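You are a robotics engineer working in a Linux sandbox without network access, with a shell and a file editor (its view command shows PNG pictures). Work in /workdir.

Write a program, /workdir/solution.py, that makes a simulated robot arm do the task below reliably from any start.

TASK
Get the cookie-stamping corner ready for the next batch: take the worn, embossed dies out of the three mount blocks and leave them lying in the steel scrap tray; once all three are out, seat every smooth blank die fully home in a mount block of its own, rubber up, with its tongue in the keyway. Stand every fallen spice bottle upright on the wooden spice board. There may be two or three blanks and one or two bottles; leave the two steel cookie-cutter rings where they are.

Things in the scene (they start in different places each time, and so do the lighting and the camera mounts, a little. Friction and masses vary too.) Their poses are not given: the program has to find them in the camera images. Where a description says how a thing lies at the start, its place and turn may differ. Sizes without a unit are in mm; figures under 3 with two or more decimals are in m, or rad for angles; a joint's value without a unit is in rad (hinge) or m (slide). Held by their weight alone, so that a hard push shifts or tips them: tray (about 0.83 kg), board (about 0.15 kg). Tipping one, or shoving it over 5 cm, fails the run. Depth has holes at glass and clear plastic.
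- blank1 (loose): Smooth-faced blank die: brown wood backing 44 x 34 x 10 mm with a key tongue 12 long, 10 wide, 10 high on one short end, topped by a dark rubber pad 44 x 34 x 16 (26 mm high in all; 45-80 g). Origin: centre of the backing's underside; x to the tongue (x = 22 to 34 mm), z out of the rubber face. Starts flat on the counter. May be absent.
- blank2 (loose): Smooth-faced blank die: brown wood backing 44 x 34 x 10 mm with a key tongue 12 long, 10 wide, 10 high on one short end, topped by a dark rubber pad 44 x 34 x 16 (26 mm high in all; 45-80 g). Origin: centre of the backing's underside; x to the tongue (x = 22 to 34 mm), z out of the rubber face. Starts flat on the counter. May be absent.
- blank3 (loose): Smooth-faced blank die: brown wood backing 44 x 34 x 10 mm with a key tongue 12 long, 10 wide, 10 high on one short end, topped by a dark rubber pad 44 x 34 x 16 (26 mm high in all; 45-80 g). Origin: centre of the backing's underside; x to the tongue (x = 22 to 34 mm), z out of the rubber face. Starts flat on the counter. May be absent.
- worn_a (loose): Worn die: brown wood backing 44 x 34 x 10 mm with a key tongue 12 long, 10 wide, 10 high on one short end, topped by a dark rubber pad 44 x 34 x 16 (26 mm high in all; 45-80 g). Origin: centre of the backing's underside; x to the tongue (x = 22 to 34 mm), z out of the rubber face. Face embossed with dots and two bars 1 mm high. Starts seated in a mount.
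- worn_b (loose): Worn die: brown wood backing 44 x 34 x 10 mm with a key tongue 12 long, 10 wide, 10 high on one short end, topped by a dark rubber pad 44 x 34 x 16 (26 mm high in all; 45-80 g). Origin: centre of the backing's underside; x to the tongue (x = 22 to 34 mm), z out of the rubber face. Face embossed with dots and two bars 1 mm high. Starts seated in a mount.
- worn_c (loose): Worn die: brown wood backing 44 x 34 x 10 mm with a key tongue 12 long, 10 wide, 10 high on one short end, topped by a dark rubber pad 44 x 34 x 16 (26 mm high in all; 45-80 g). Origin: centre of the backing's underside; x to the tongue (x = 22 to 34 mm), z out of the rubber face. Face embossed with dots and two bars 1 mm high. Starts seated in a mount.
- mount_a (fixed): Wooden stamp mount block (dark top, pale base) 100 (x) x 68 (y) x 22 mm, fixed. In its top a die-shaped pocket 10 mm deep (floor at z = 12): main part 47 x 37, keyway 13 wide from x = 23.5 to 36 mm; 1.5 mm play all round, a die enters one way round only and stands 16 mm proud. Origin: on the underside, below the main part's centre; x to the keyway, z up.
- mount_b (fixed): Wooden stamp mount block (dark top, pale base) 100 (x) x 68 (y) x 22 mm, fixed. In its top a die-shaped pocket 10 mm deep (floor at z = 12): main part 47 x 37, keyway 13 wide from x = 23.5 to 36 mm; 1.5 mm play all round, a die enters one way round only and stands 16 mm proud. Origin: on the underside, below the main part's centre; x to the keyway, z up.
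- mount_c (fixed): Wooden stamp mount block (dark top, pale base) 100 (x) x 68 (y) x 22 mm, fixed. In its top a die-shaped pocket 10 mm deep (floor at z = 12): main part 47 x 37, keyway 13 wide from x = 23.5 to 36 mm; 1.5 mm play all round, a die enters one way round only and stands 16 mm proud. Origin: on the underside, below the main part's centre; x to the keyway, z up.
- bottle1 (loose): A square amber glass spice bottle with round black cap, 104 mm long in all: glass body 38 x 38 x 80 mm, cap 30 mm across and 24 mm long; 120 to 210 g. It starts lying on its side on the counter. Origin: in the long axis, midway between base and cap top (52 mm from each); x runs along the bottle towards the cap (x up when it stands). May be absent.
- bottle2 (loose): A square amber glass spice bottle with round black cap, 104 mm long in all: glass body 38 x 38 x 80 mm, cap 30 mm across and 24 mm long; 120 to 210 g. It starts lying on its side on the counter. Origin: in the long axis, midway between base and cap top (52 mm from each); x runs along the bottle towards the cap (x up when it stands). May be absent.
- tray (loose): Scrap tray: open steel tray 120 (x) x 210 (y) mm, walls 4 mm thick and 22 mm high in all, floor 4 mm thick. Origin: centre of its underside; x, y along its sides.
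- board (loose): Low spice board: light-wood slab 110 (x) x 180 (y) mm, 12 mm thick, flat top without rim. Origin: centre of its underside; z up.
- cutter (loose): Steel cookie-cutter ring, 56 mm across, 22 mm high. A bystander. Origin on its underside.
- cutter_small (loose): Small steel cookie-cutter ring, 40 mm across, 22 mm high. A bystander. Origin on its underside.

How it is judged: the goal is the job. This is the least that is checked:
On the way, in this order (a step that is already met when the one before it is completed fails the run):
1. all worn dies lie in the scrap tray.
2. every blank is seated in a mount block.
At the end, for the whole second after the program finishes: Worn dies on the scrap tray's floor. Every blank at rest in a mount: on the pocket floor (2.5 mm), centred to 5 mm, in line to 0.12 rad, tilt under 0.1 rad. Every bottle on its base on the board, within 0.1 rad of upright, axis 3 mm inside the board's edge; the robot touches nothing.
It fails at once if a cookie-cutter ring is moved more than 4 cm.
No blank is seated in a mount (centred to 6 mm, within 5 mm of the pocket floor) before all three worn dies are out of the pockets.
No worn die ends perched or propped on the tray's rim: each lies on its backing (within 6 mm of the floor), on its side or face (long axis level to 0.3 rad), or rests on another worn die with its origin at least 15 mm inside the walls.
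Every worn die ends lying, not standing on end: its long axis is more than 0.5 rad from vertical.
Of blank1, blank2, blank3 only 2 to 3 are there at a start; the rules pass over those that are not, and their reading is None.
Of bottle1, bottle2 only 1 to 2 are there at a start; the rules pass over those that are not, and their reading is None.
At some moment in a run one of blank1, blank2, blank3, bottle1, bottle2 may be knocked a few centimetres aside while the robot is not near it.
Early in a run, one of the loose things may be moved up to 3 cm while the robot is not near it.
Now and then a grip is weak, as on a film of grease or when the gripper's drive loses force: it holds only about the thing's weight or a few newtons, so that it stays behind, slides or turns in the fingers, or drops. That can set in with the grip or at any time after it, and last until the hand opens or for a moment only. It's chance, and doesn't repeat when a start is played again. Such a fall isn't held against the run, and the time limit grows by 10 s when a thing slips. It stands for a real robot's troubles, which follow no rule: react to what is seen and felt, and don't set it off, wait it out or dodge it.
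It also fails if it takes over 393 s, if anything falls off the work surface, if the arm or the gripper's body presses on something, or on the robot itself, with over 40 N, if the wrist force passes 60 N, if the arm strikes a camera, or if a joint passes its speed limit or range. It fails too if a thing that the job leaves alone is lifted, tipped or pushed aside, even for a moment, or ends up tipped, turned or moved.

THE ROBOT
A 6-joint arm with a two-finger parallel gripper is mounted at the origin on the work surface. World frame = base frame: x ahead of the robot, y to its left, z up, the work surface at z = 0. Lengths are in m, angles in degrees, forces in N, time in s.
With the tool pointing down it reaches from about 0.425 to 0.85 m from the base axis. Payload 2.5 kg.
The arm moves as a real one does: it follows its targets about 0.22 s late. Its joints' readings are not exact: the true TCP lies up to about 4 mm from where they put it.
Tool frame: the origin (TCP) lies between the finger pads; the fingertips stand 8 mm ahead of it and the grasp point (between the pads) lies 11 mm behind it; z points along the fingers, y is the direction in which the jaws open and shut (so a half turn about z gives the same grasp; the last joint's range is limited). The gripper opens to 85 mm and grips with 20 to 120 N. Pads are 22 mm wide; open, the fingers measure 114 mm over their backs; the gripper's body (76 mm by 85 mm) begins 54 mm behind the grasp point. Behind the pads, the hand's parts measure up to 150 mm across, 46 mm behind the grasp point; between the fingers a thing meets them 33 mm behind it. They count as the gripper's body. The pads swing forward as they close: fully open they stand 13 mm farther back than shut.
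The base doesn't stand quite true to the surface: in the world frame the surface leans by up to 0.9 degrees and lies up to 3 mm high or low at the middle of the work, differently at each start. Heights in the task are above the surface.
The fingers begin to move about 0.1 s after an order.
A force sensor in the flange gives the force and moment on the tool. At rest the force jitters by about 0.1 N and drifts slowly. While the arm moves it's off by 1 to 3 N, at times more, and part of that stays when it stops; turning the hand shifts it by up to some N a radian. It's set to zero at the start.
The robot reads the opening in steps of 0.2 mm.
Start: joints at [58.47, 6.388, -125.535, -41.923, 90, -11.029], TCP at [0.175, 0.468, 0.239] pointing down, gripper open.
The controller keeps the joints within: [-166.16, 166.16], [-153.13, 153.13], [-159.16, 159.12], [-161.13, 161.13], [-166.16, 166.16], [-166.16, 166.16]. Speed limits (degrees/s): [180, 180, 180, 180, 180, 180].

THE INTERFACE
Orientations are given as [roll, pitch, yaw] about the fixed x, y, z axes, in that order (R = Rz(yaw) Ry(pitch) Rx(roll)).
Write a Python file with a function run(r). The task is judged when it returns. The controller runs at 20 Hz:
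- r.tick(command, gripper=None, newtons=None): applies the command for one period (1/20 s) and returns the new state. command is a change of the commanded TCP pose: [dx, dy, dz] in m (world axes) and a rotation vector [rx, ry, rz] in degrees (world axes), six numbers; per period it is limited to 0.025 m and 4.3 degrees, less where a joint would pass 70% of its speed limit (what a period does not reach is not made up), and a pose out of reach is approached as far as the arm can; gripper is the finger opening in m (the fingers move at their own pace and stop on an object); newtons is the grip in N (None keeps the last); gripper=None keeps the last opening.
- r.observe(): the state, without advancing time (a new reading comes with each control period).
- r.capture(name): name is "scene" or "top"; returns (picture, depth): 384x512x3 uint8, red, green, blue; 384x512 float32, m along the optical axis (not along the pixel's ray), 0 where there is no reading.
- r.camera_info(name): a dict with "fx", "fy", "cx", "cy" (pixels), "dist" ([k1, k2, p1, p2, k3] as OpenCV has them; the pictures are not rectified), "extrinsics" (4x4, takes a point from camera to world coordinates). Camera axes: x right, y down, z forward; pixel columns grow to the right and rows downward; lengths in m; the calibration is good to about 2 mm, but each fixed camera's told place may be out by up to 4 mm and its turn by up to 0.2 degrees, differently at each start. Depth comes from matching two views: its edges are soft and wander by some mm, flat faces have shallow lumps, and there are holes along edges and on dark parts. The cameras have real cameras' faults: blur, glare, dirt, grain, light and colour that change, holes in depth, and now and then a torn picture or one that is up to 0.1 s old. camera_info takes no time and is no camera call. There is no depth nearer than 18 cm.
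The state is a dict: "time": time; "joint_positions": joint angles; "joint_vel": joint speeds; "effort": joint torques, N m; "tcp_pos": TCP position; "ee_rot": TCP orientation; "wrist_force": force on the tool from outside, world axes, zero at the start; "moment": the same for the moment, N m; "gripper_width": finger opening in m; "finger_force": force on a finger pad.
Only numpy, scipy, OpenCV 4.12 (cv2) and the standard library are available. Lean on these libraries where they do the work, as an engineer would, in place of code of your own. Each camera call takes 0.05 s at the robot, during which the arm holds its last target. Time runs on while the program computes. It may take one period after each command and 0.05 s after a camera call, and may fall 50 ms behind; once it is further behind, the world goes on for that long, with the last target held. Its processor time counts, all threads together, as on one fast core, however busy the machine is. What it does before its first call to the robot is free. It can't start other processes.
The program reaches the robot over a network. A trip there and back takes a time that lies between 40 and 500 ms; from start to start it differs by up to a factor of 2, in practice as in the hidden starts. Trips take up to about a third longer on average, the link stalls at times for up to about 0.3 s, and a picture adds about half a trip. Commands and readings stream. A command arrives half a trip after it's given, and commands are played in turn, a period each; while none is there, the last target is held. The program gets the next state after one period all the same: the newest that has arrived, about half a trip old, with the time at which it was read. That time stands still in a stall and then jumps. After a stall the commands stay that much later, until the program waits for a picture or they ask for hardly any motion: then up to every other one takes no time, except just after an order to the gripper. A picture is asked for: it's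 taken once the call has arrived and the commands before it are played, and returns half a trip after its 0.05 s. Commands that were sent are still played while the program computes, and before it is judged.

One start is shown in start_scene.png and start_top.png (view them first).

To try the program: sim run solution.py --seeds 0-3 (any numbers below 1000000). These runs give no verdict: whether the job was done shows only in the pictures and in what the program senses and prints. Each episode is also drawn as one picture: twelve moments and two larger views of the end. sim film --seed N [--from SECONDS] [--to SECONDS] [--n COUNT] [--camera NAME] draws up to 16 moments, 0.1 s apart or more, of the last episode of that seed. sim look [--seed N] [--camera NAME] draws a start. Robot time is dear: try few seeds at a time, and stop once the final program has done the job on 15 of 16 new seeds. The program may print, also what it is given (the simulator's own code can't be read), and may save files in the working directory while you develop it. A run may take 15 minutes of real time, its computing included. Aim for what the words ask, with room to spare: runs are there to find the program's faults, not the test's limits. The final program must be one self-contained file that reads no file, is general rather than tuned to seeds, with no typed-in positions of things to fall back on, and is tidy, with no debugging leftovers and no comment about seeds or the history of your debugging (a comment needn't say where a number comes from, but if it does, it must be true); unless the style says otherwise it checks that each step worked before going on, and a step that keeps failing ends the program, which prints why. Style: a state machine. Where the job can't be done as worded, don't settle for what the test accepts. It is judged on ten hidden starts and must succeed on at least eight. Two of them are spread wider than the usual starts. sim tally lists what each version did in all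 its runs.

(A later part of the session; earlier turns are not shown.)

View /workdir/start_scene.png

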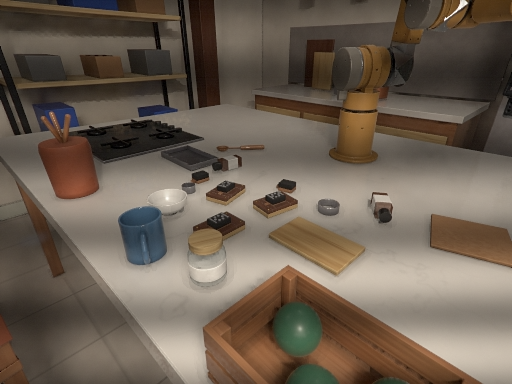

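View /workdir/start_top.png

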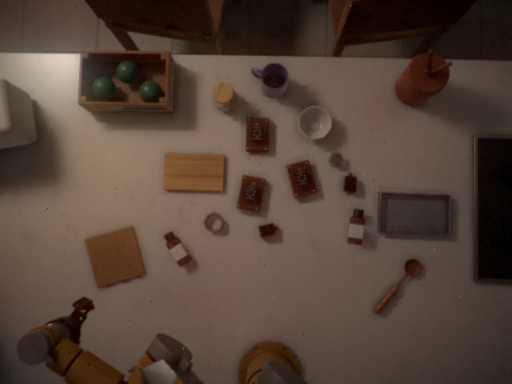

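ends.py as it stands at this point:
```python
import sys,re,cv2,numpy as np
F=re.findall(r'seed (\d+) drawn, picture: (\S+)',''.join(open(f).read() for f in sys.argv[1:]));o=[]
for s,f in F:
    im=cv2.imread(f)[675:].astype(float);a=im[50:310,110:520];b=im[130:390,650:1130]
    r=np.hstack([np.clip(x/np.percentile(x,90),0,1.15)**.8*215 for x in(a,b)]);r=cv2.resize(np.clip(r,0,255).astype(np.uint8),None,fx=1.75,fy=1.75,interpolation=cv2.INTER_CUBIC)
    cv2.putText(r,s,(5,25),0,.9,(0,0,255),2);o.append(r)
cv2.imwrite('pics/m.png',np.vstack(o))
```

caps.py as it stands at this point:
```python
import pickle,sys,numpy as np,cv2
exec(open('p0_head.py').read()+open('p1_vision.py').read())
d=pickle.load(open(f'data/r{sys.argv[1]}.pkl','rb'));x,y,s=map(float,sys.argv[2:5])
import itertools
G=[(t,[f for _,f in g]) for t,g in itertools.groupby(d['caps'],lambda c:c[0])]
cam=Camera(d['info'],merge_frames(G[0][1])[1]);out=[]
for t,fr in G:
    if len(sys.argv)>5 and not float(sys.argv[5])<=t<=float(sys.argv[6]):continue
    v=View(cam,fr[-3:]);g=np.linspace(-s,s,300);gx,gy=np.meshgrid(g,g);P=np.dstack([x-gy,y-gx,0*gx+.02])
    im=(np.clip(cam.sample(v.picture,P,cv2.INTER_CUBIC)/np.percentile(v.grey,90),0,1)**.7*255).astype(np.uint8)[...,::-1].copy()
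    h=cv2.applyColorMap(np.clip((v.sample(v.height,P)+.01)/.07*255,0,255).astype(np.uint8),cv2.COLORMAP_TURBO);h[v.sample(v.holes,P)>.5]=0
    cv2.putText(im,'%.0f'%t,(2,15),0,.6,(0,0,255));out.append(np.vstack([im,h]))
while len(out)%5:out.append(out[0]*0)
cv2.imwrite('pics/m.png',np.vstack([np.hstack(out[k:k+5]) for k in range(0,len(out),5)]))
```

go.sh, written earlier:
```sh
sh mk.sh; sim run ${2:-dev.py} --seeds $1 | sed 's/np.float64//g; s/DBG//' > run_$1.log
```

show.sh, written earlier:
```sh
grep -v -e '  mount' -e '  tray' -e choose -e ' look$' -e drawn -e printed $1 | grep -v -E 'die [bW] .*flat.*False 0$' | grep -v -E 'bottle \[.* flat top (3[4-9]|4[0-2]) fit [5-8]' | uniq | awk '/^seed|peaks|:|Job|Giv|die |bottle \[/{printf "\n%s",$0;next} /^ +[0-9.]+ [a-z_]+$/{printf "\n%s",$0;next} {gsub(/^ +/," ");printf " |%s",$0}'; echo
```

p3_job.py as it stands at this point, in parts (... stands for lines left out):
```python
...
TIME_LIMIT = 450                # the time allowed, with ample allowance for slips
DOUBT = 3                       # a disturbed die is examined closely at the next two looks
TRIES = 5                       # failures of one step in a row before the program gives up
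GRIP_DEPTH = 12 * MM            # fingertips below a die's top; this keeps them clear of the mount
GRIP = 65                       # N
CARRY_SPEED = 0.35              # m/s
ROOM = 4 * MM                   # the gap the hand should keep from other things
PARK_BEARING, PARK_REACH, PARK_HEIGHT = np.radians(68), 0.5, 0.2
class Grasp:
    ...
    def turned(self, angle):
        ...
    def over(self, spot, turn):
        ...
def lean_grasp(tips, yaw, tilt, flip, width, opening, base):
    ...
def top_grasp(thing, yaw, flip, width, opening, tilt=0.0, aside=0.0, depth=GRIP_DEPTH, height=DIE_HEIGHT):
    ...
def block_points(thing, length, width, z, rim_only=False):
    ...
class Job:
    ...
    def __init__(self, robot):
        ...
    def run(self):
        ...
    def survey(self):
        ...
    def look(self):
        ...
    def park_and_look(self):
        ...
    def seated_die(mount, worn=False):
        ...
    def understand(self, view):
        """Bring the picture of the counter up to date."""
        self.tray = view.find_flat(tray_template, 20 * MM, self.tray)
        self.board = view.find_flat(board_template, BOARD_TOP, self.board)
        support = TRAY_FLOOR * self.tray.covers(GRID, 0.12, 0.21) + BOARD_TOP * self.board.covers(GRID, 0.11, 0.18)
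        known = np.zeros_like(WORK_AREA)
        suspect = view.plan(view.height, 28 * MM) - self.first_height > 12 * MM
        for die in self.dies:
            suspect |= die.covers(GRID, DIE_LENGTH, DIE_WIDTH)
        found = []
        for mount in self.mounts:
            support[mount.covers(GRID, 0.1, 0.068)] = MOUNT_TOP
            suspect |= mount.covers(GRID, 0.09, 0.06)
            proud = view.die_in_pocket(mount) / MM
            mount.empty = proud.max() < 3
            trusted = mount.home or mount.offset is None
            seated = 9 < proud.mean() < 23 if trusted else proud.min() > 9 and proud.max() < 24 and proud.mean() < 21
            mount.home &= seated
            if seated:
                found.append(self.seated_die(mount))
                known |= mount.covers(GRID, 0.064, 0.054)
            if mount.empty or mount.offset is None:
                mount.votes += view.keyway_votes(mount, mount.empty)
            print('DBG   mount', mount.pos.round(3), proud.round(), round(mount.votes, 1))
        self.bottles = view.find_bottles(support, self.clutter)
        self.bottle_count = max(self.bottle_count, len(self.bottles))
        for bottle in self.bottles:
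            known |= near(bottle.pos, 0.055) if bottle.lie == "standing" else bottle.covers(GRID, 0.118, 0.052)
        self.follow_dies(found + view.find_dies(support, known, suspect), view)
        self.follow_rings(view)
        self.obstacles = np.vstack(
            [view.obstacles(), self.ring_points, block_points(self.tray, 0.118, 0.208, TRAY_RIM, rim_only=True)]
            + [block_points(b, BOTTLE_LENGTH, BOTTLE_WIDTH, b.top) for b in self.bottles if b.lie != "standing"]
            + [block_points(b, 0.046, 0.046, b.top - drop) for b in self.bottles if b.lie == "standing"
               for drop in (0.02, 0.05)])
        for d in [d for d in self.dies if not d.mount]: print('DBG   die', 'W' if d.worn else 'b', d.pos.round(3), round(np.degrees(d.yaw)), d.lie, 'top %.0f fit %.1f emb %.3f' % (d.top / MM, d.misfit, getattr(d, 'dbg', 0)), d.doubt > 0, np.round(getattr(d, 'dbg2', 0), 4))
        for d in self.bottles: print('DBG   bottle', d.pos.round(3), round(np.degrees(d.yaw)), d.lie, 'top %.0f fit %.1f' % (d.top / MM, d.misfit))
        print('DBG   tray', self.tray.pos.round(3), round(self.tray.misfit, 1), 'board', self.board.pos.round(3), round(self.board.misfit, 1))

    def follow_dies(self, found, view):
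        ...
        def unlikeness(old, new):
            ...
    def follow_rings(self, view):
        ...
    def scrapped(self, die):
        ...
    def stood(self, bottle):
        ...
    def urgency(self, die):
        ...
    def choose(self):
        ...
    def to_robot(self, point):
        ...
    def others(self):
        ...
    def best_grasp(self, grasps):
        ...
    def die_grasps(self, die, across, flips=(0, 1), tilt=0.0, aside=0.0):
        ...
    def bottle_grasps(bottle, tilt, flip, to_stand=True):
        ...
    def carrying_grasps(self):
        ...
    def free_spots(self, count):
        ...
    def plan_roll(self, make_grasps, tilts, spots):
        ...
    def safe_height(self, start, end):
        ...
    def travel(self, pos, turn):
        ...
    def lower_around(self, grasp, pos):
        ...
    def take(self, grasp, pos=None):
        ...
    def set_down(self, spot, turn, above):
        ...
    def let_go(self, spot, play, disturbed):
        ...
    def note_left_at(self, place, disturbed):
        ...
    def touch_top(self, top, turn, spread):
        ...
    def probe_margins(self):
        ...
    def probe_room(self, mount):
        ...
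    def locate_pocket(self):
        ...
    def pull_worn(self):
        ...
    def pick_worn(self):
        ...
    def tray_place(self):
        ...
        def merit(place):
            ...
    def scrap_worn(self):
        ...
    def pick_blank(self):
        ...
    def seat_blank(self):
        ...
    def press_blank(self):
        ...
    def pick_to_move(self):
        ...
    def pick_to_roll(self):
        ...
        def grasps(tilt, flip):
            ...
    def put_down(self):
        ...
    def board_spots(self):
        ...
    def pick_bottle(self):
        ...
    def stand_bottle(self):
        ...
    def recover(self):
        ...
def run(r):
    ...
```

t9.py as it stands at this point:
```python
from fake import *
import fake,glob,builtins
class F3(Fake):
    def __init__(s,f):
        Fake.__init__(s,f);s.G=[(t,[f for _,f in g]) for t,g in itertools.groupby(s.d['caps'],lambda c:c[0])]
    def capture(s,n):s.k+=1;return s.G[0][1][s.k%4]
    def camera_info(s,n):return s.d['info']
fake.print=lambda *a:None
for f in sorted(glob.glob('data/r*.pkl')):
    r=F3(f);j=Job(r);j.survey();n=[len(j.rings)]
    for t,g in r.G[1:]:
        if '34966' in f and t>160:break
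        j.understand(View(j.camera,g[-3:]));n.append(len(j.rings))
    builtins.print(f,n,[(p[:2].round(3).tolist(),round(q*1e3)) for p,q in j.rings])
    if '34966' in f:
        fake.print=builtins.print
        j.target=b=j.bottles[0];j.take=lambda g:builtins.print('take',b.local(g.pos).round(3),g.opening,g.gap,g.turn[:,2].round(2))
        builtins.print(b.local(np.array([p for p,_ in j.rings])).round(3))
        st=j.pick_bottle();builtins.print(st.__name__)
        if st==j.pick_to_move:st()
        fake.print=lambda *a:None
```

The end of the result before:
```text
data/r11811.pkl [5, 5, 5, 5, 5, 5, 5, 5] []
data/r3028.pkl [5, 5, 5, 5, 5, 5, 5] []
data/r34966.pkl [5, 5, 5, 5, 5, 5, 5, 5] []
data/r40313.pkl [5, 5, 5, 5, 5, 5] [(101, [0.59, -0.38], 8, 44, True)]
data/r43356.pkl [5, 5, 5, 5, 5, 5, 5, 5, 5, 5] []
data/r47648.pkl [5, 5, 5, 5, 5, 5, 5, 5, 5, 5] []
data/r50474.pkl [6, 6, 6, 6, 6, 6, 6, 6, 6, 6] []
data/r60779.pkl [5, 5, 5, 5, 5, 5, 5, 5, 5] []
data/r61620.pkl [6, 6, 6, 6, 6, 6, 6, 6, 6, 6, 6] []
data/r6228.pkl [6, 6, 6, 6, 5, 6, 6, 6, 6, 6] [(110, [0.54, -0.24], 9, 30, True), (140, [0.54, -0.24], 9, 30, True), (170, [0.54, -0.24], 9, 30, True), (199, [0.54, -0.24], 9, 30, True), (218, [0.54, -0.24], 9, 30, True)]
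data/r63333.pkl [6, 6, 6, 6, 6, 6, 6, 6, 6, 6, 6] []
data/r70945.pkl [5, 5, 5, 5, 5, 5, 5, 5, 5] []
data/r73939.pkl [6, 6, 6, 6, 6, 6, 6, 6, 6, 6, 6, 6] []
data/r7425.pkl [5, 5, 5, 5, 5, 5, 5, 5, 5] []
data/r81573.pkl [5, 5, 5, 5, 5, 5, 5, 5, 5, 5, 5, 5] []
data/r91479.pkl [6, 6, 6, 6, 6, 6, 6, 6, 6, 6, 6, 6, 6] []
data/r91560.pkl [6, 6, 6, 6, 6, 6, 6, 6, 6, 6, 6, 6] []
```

```bash
cd /workdir && python3 - <<'E'
s=open('p3_job.py').read()
s=s.replace('''        for die in self.dies:
            suspect |= die.covers(GRID, DIE_LENGTH, DIE_WIDTH)
''','''        for die in self.dies:
            if not die.doubt:
                suspect |= die.covers(GRID, DIE_LENGTH, DIE_WIDTH)
''')
open('p3_job.py','w').write(s)
E
cp $(grep 'seed 307 drawn' f3.log | awk '{print $NF}') pics/m2.png; sim film --seed 307 --from 100 --to 230 --n 16 --camera scene; sh go.sh 307 >/dev/null 2>&1; sh show.sh run_307.log; grep -e 'die b' -e mount run_307.log | cut -c1-90 | head -40
```

```text
picture: /workdir/pics/part_6_307.png

seed 307: ran (214.07 s, 9.73 s of it while the program computed)
  peaks (forces smoothed over 0.04 s; joint_speed as a share of its limit): {'wrist_N': 24.11, 'joint_speed': 0.52}
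     1.6 locate_pocket | room 20 1 | offset [-5.9 -3.6 -1.7]
     20.0 pull_worn
     22.5 scrap_worn | early 4.2 False
       die b [0.417 0.189 0.   ] -88 flat top 26 fit 3.7 emb 0.005 True [ 0.0037 -0.0069  0.2053]
       die W [0.534 0.421 0.   ] 9 flat top 30 fit 4.3 emb 0.060 True [ 0.0043 -0.0013  0.3776]
     33.2 locate_pocket | room 16 -1 | offset [-4.9 -1.8 -0.8]
     49.5 pull_worn
     51.6 scrap_worn | early -1.1 False
       die b [0.416 0.19  0.   ] -90 flat top 26 fit 4.0 emb 0.005 True [ 0.0024 -0.0118  0.2052]
       die W [0.531 0.421 0.   ] 0 flat top 30 fit 4.0 emb 0.087 True [0.0033 0.0045 0.3811]
     64.1 locate_pocket | room 11 1 | offset [-5.7 -2.6 -1.8]
     80.6 pull_worn
     82.6 scrap_worn | early -1.7 False
     95.2 pick_blank | gaps [((20.0), 50), ((22.3), 60)] | squeeze 43.4 | width 32.1 force 64
     112.0 seat_blank | seat 0 0 early -0.7 False
     124.8 pick_blank | gaps [((14.6), 50), ((11.5), 60)] | squeeze 43.5 | width 32.0 force 64
     141.4 seat_blank | seat 0 0 early 0.5 False
     156.1 pick_blank | gaps [((38.8), 50), ((37.8), 60)] | squeeze 43.4 | width 32.0 force 64
     172.5 seat_blank | seat 0 0 early -0.1 False
     183.4 pick_bottle | roll gap 6 [   4.   43. -106.  -30.  114.   36.] [-27.  63. -68. -16.  39. 120.] | width 36.9 force 66
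     195.2 stand_bottle | early 1.8 False
       bottle [ 0.575 -0.378  0.   ] 0 standing top 114 fit 0.0
    Job done after 211 s.
    peaks [] | id 98168 maxF at 76.4167 |1 run
       mount [ 0.634 -0.065  0.   ] [13. 14. 13. 15.] 3.7
       mount [0.527 0.045 0.   ] [18. 17. 18. 17.] 3.1
       mount [ 0.54  -0.218  0.   ] [13. 13. 17. 16.] 2.3
       die b [0.398 0.194 0.   ] -96 flat top 26 fit 4.7 emb 0.005 False 0
       die b [ 0.421 -0.097  0.   ] -145 flat top 26 fit 4.4 emb 0.006 False 0
       die b [ 0.51  -0.108  0.   ] 67 flat top 26 fit 5.5 emb 0.004 False 0
       mount [ 0.634 -0.065  0.   ] [15. 15. 13. 16.] 7.3
       mount [0.527 0.045 0.   ] [-8. -8. -9. -8.] 5.1
       mount [ 0.54  -0.218  0.   ] [13. 13. 17. 15.] 4.6
       die b [ 0.421 -0.097  0.   ] -144 flat top 26 fit 4.5 emb 0.010 False 0
       die b [0.417 0.189 0.   ] -88 flat top 26 fit 3.7 emb 0.005 True [ 0.0037 -0.0069  
       die b [ 0.51  -0.108  0.   ] 67 flat top 26 fit 4.8 emb 0.008 False 0
       mount [ 0.634 -0.065  0.   ] [15. 16. 16. 15.] 11.2
       mount [0.527 0.045 0.   ] [-7. -7. -7. -8.] 6.9
       mount [ 0.54  -0.218  0.   ] [-10. -11. -10. -10.] 6.6
       die b [ 0.421 -0.097  0.   ] -145 flat top 26 fit 4.7 emb 0.009 False 0
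       die b [0.416 0.19  0.   ] -90 flat top 26 fit 4.0 emb 0.005 True [ 0.0024 -0.0118  
       die b [ 0.51  -0.108  0.   ] 67 flat top 26 fit 5.6 emb 0.007 False 0
       mount [ 0.634 -0.065  0.   ] [-9. -8. -7. -8.] 12.2
       mount [0.527 0.045 0.   ] [-8. -8. -8. -8.] 8.3
       mount [ 0.54  -0.218  0.   ] [ -9. -10.  -8.  -7.] 9.5
       die b [ 0.421 -0.097  0.   ] -145 flat top 26 fit 4.8 emb 0.009 False 0
       die b [0.416 0.189 0.   ] -89 flat top 26 fit 4.0 emb 0.007 False 0
       die b [ 0.51  -0.108  0.   ] 67 flat top 26 fit 5.2 emb 0.006 False 0
       mount [ 0.634 -0.065  0.   ] [-12.  -9.  -8. -10.] 14.1
       mount [0.527 0.045 0.   ] [-8. -9. -7. -6.] 10.5
       mount [ 0.54  -0.218  0.   ] [12. 12. 16. 15.] 9.5
       die b [0.416 0.19  0.   ] -92 flat top 26 fit 3.7 emb 0.005 False 0
       die b [ 0.51  -0.108  0.   ] 67 flat top 26 fit 5.6 emb 0.007 False 0
       mount [ 0.634 -0.065  0.   ] [-11.  -8.  -7.  -9.] 16.1
       mount [0.527 0.045 0.   ] [18. 17. 16. 18.] 10.5
       mount [ 0.54  -0.218  0.   ] [16. 16. 18. 17.] 9.5
       die b [ 0.51  -0.108  0.   ] 67 flat top 26 fit 5.3 emb 0.007 False 0
       mount [ 0.634 -0.065  0.   ] [14. 16. 16. 17.] 16.1
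       mount [0.527 0.045 0.   ] [18. 18. 16. 18.] 10.5
       mount [ 0.54  -0.218  0.   ] [13. 14. 16. 17.] 9.5
       mount [ 0.634 -0.065  0.   ] [14. 14. 16. 15.] 16.1
       mount [0.527 0.045 0.   ] [16. 17. 17. 17.] 10.5
       mount [ 0.54  -0.218  0.   ] [14. 13. 17. 15.] 9.5
```

View /workdir/pics/part_6_307.png

```bash
cd /workdir && grep -e 'seed 30[0-2] drawn' f3.log > /tmp/a; grep -e 'seed 30[4-7] drawn' f3.log > /tmp/b; python3 ends.py /tmp/b; cp pics/m.png pics/m2.png; python3 ends.py /tmp/a
```

View /workdir/pics/m.png

View /workdir/pics/m2.png

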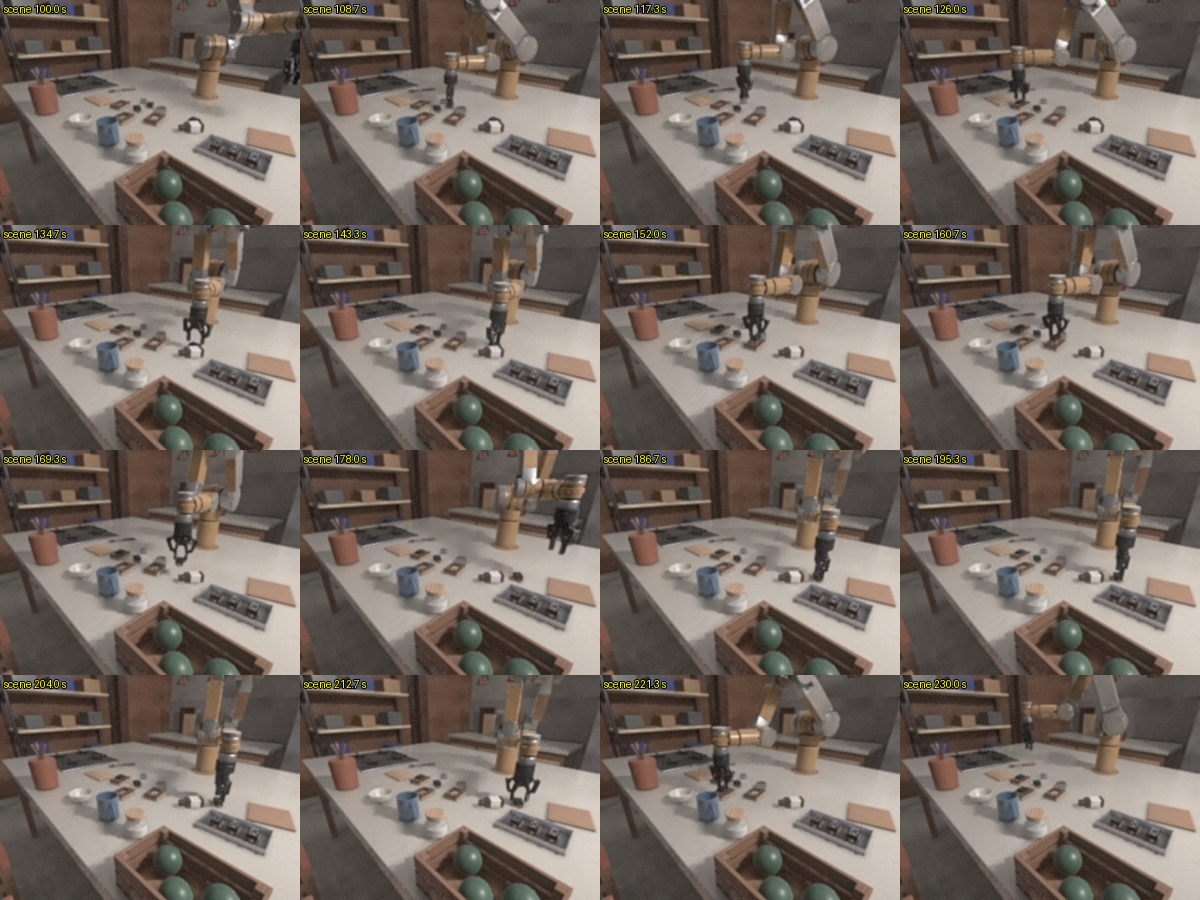

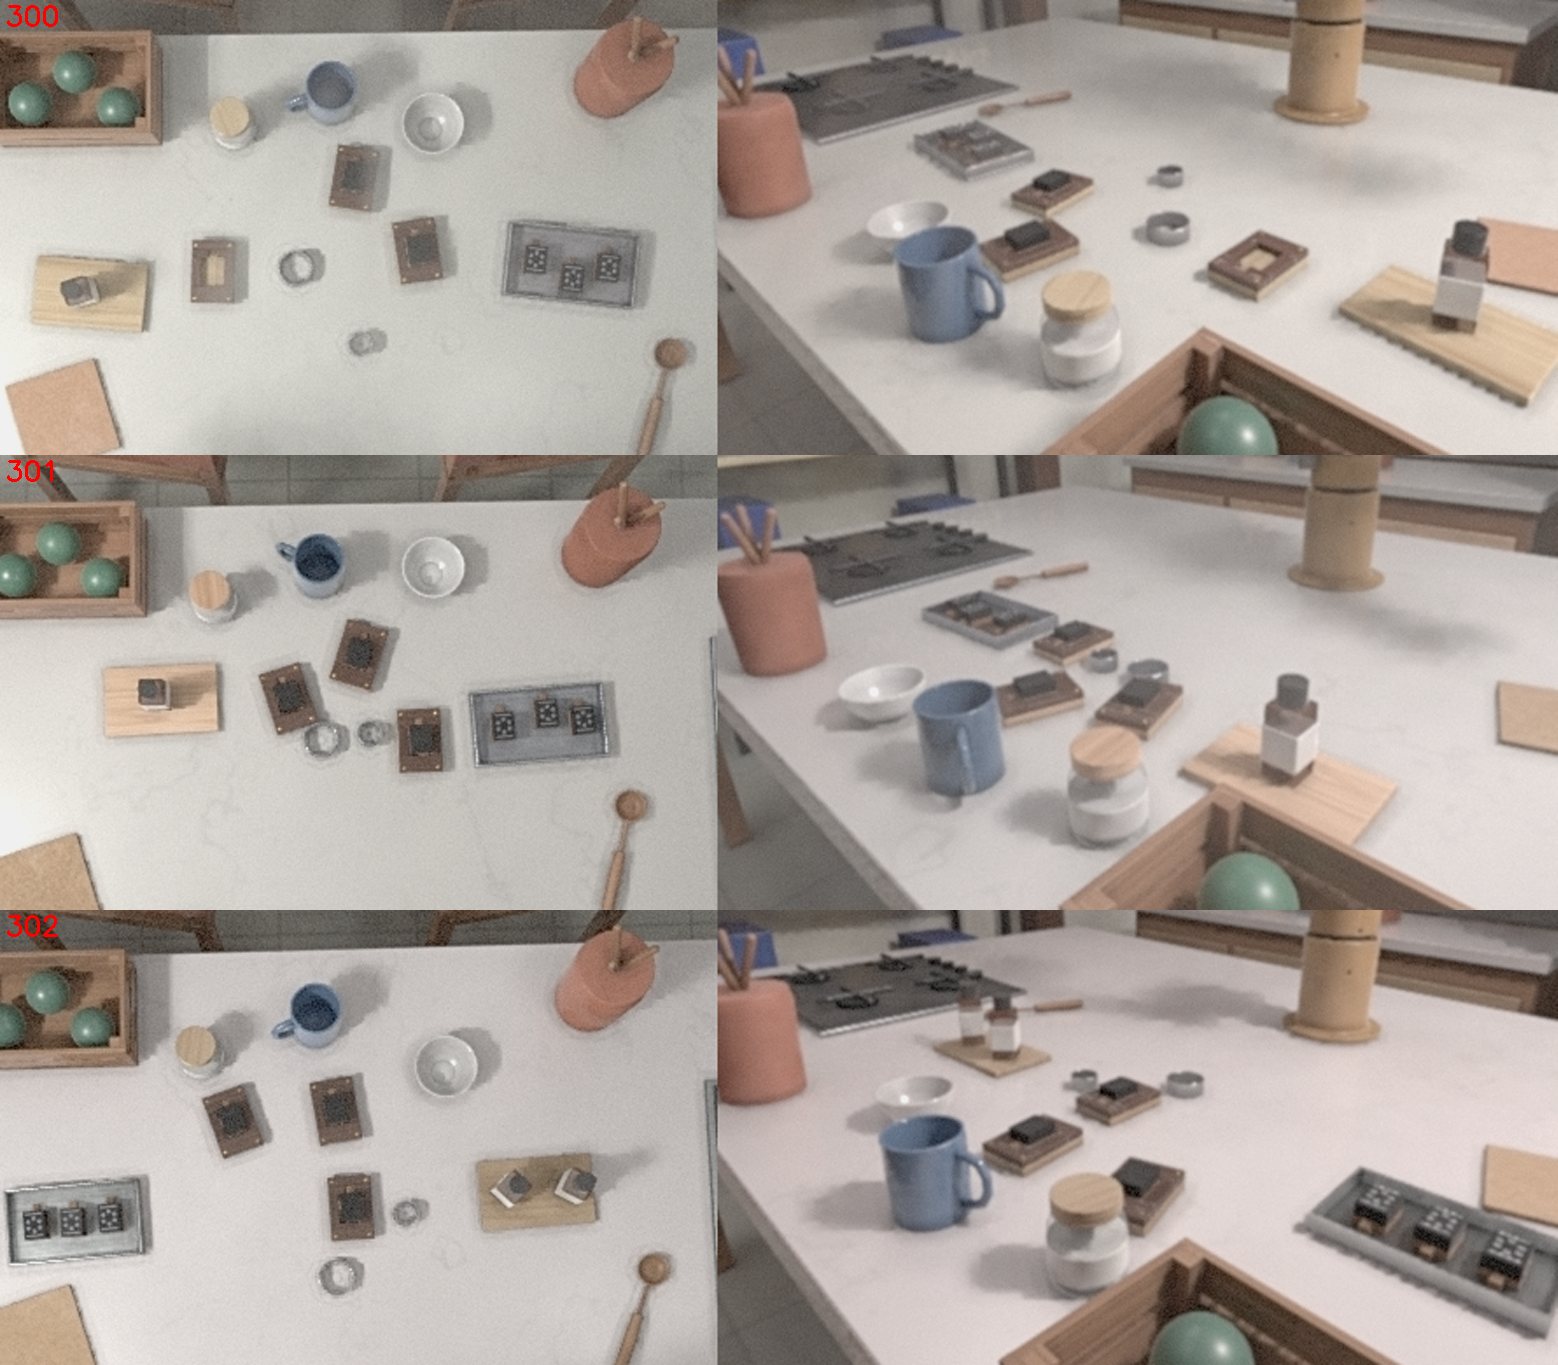

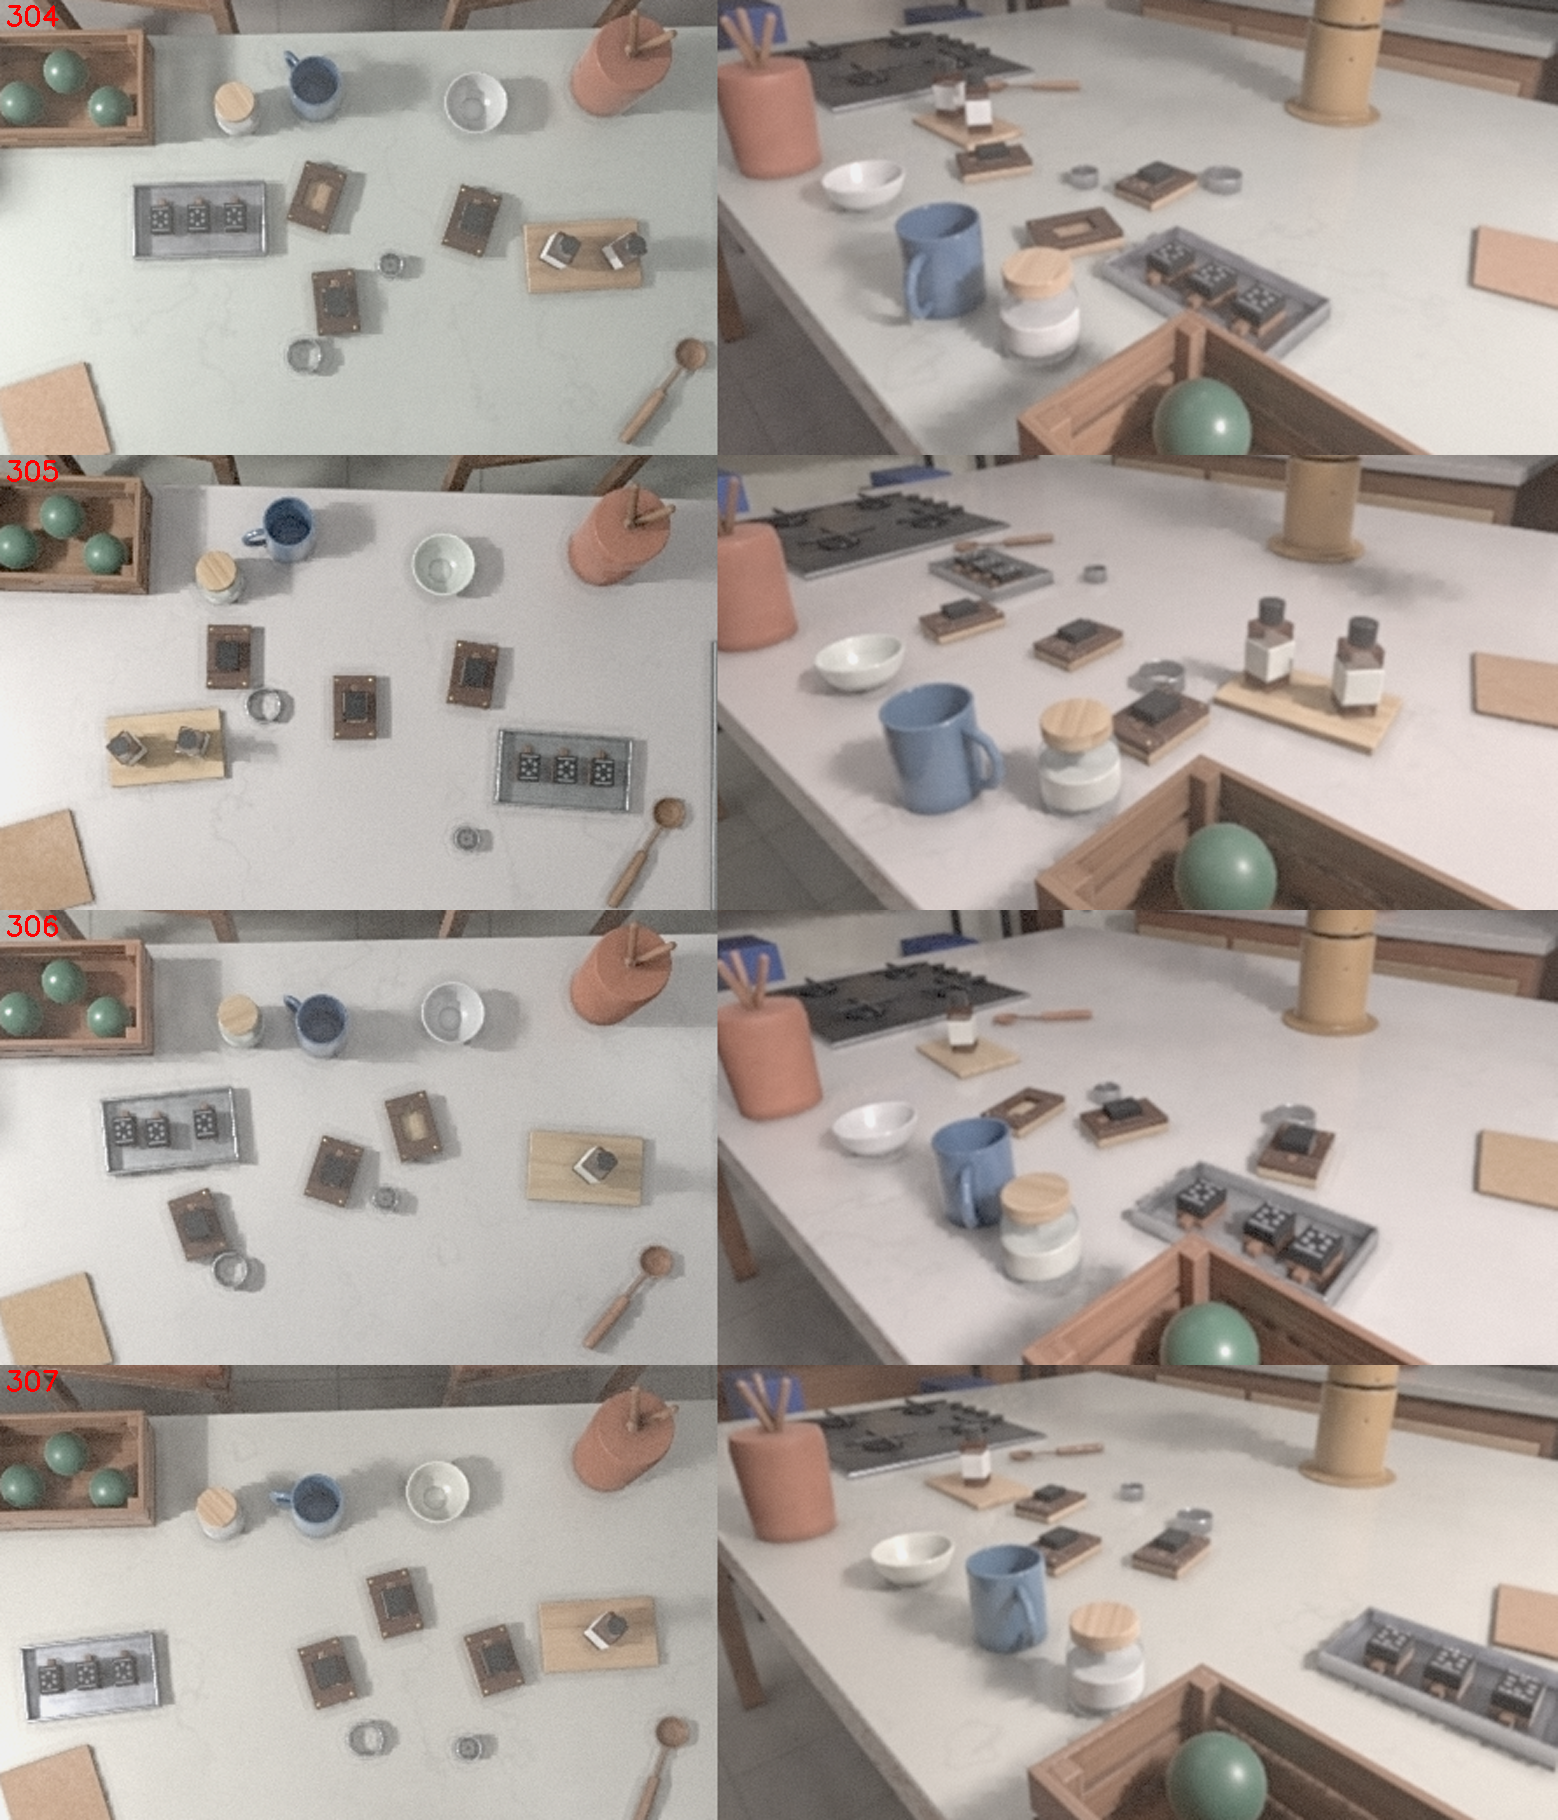

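```bash
cd /workdir && cat > t15.py <<'E'
exec(open('t9.py').read().split("fake.print=lambda")[0])
fake.print=lambda *a:None
for f in sorted(glob.glob('data/r*.pkl')):
    r=F3(f);j=Job(r);j.survey();T={}
    for t,g in r.G:
        v=View(j.camera,g[-3:]);j.understand(v)
        for d in j.dies:
            if d.mount or d.lie!='flat' or j.tray.covers(d.pos,.12,.21):continue
            b=v.picture[...,2];c=-v.end_contrast(b,d,10)/np.percentile(b,80)
            k=next((k for k in T if np.linalg.norm(np.array(k)-d.pos[:2])<.006),tuple(d.pos[:2].round(3).tolist()))
            T.setdefault(k,[]).append((c,np.degrees(d.yaw),v.end_contrast(v.height,d,10)/MM))
    builtins.print(f,' | '.join('%s c%.2f-%.2f dy%.0f h%.0f'%(k,min(x[0] for x in a),max(x[0] for x in a),np.ptp(np.degrees(wrap(np.radians([x[1]-a[0][1] for x in a])))),np.mean([x[2] for x in a])) for k,a in T.items()))
E
python3 t15.py;python3 caps.py 98168 0.43 0.19 0.08 0 130
```

View /workdir/pics/m.png

```text
data/r11811.pkl (0.434, 0.099) c0.34-0.35 dy0 h4 | (0.548, -0.221) c0.32-0.37 dy3 h5 | (0.37, 0.109) c0.45-0.45 dy0 h7 | (0.461, 0.143) c0.26-0.26 dy0 h3
data/r3028.pkl (0.439, 0.059) c0.18-0.23 dy1 h4 | (0.54, -0.222) c0.30-0.33 dy0 h7 | (0.481, 0.072) c0.27-0.31 dy1 h5
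data/r34966.pkl (0.46, -0.024) c0.43-0.45 dy0 h4 | (0.551, -0.104) c0.32-0.36 dy1 h3
data/r40313.pkl (0.442, -0.138) c0.42-0.42 dy0 h3 | (0.532, -0.101) c0.38-0.45 dy1 h6 | (0.456, -0.078) c0.35-0.35 dy0 h6 | (0.595, -0.378) c0.39-0.39 dy0 h6
data/r43356.pkl (0.34, -0.248) c0.37-0.42 dy0 h6 | (0.557, 0.177) c0.30-0.34 dy1 h4 | (0.412, -0.249) c0.34-0.34 dy0 h5 | (0.539, 0.207) c0.43-0.43 dy0 h6
data/r47648.pkl (0.488, -0.066) c0.40-0.43 dy0 h4 | (0.496, 0.085) c0.32-0.38 dy1 h6
data/r50474.pkl (0.396, -0.204) c0.35-0.37 dy1 h5 | (0.449, 0.038) c0.41-0.41 dy0 h4 | (0.547, 0.153) c0.32-0.35 dy1 h2 | (0.49, 0.033) c0.30-0.31 dy1 h6 | (0.481, 0.014) c0.30-0.30 dy0 h7 | (0.39, -0.209) c0.30-0.30 dy0 h5
data/r60779.pkl (0.431, 0.078) c0.35-0.36 dy0 h3 | (0.452, 0.001) c0.39-0.45 dy1 h4
data/r61620.pkl (0.429, 0.028) c0.40-0.45 dy1 h4 | (0.438, 0.222) c0.40-0.42 dy0 h7 | (0.459, -0.187) c0.36-0.42 dy1 h5 | (0.461, -0.175) c0.39-0.39 dy0 h4
data/r6228.pkl (0.39, 0.177) c0.31-0.31 dy0 h6 | (0.433, -0.072) c0.20-0.24 dy0 h5 | (0.514, 0.031) c0.17-0.25 dy1 h6 | (0.441, 0.188) c0.19-0.22 dy0 h4 | (0.612, -0.132) c0.21-0.21 dy0 h5
data/r63333.pkl (0.416, 0.126) c0.30-0.33 dy0 h1 | (0.441, -0.102) c0.42-0.46 dy1 h7 | (0.484, 0.201) c0.44-0.44 dy0 h2 | (0.512, 0.176) c0.31-0.36 dy1 h6 | (0.463, 0.16) c0.42-0.42 dy0 h2
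data/r70945.pkl (0.366, -0.24) c0.29-0.33 dy1 h5 | (0.456, 0.098) c0.21-0.29 dy1 h5
data/r73939.pkl (0.363, 0.237) c0.39-0.44 dy0 h4 | (0.43, -0.043) c0.02-0.38 dy176 h2 | (0.471, 0.035) c0.48-0.48 dy0 h4 | (0.426, 0.011) c0.14-0.16 dy1 h1 | (0.451, 0.279) c0.56-0.56 dy0 h4 | (0.481, -0.009) c0.36-0.36 dy0 h3 | (0.4, 0.27) c0.35-0.35 dy0 h6
data/r7425.pkl (0.465, -0.193) c0.33-0.35 dy1 h5 | (0.493, 0.125) c0.45-0.46 dy1 h2
data/r81573.pkl (0.432, 0.1) c0.52-0.52 dy0 h4 | (0.468, -0.125) c0.27-0.36 dy1 h6 | (0.502, 0.108) c0.48-0.49 dy0 h5 | (0.505, 0.101) c0.50-0.50 dy0 h5 | (0.478, 0.086) c0.35-0.35 dy0 h9 | (0.502, 0.081) c0.50-0.50 dy0 h6
data/r91479.pkl (0.378, 0.193) c0.25-0.30 dy0 h8 | (0.458, -0.128) c0.24-0.30 dy1 h1 | (0.466, -0.048) c0.37-0.39 dy0 h6 | (0.475, 0.011) c0.36-0.41 dy1 h5 | (0.718, 0.068) c0.15-0.15 dy0 h6 | (0.49, -0.075) c0.43-0.43 dy0 h9
data/r91560.pkl (0.361, -0.229) c0.19-0.27 dy3 h3 | (0.436, -0.068) c0.29-0.33 dy1 h7 | (0.495, 0.235) c0.24-0.31 dy8 h6
data/r98168.pkl (0.398, 0.194) c0.24-0.24 dy0 h5 | (0.421, -0.097) c0.36-0.39 dy0 h5 | (0.51, -0.108) c0.28-0.31 dy1 h7 | (0.417, 0.189) c0.08-0.25 dy5 h8
```

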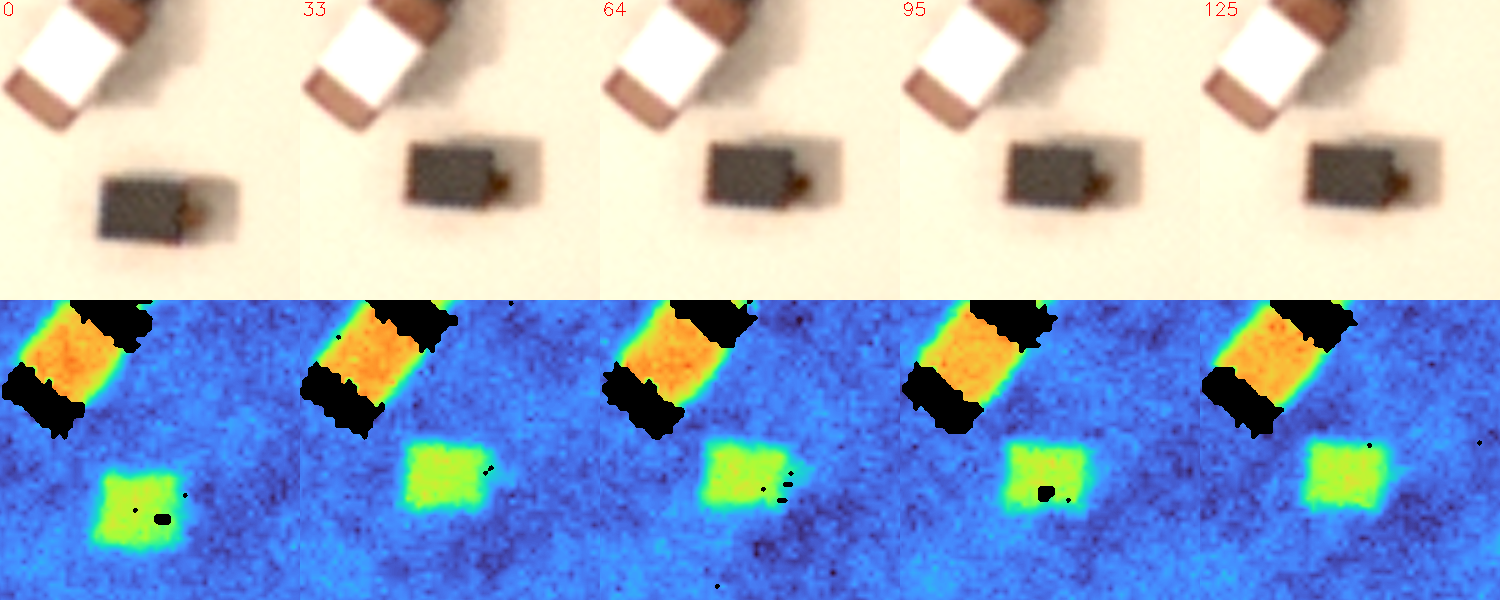

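```bash
cd /workdir && cat > t16.py <<'E'
exec(open('t9.py').read().split("fake.print=lambda")[0])
fake.print=lambda *a:None
A=[]
for f in sorted(glob.glob('data/r*.pkl')):
    r=F3(f);j=Job(r);j.survey()
    for t,g in r.G:
        v=View(j.camera,g[-3:]);j.understand(v)
        for d in j.dies:
            if d.mount or d.lie!='flat' or j.tray.covers(d.pos,.12,.21):continue
            b=v.picture[...,2]/np.percentile(v.picture[...,2],80);lg=np.log(b+.1)
            e=Thing(d.pos.copy(),d.yaw);v.fit_outline(lg,e,.044,.034,0,.026)
            A.append((-v.end_contrast(b,d,10),-v.end_contrast(lg,d,10),-v.end_contrast(lg,e,10),v.end_contrast(v.height,d,10)/MM,v.end_contrast(v.height,e,10)/MM,*(d.local(e.pos)[:2]/MM),np.degrees(wrap(e.yaw-d.yaw)),int(f[6:-4]),t,*d.pos[:2]))
A=np.array(A);np.set_printoptions(suppress=True,linewidth=150,precision=2)
builtins.print(np.percentile(A[:,:8],[0,2,10,50,90,100],axis=0));builtins.print(A[np.argsort(A[:,0])[:12]]);builtins.print(A[np.argsort(A[:,2])[:6]])
E
python3 t16.py;python3 caps.py 73939 0.43 -0.04 0.08 0 130
```

View /workdir/pics/m.png

```text
[[ 0.02 -0.   -0.01 -2.85 -2.73 -0.82 -0.78 -2.9 ]
 [ 0.15  0.21  0.21 -1.25 -1.17 -0.64 -0.51 -1.76]
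 [ 0.23  0.31  0.31  1.49  1.58 -0.26 -0.27 -0.54]
 [ 0.34  0.59  0.58  4.9   4.8   0.06  0.02  0.04]
 [ 0.44  0.93  0.9   8.44  8.33  0.33  0.25  0.71]
 [ 0.56  1.18  1.11 11.9  11.42  1.32  0.5   3.66]]
[[    0.02     0.34     0.35    -0.75    -0.57    -0.07    -0.13    -0.09 73939.      66.34     0.43    -0.04]
 [    0.07     0.46     0.12    -1.41    -1.6      1.06     0.05     3.66 73939.      95.54     0.43    -0.04]
 [    0.08     0.21     0.4      6.43     6.83     0.43    -0.78    -1.8  98168.      33.19     0.42     0.19]
 [    0.12     0.31     0.45     5.54     5.27     0.34    -0.55    -1.17 98168.      95.17     0.42     0.19]
 [    0.14    -0.      -0.01    -2.85    -2.73     0.25    -0.34     0.54 73939.      95.54     0.43     0.01]
 [    0.15     0.04     0.05     3.69     3.7      0.13    -0.4      0.33 73939.      35.51     0.43     0.01]
 [    0.15     0.21     0.15     6.05     5.12    -0.12    -0.45    -1.41 91479.      61.06     0.72     0.07]
 [    0.15     0.31     0.29    -0.51     0.22    -0.3      0.      -0.56 73939.      35.51     0.43    -0.04]
 [    0.16     0.06     0.04     1.59     1.9      0.21    -0.26     0.86 73939.      66.34     0.43     0.01]
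 [    0.17     0.26     0.26     4.55     4.39    -0.01     0.19     0.17  6228.      71.04     0.51     0.03]
 [    0.18     0.52     0.43    11.9     10.23     0.99    -0.54     0.71 98168.      64.13     0.42     0.19]
 [    0.18     0.23     0.24     5.33     4.9      0.17     0.23    -0.09  3028.       0.       0.44     0.06]]
[[    0.14    -0.      -0.01    -2.85    -2.73     0.25    -0.34     0.54 73939.      95.54     0.43     0.01]
 [    0.16     0.06     0.04     1.59     1.9      0.21    -0.26     0.86 73939.      66.34     0.43     0.01]
 [    0.15     0.04     0.05     3.69     3.7      0.13    -0.4      0.33 73939.      35.51     0.43     0.01]
 [    0.07     0.46     0.12    -1.41    -1.6      1.06     0.05     3.66 73939.      95.54     0.43    -0.04]
 [    0.15     0.21     0.15     6.05     5.12    -0.12    -0.45    -1.41 91479.      61.06     0.72     0.07]
 [    0.2      0.21     0.21     1.16     1.2     -0.1      0.       0.07  6228.     139.59     0.44     0.19]]
```

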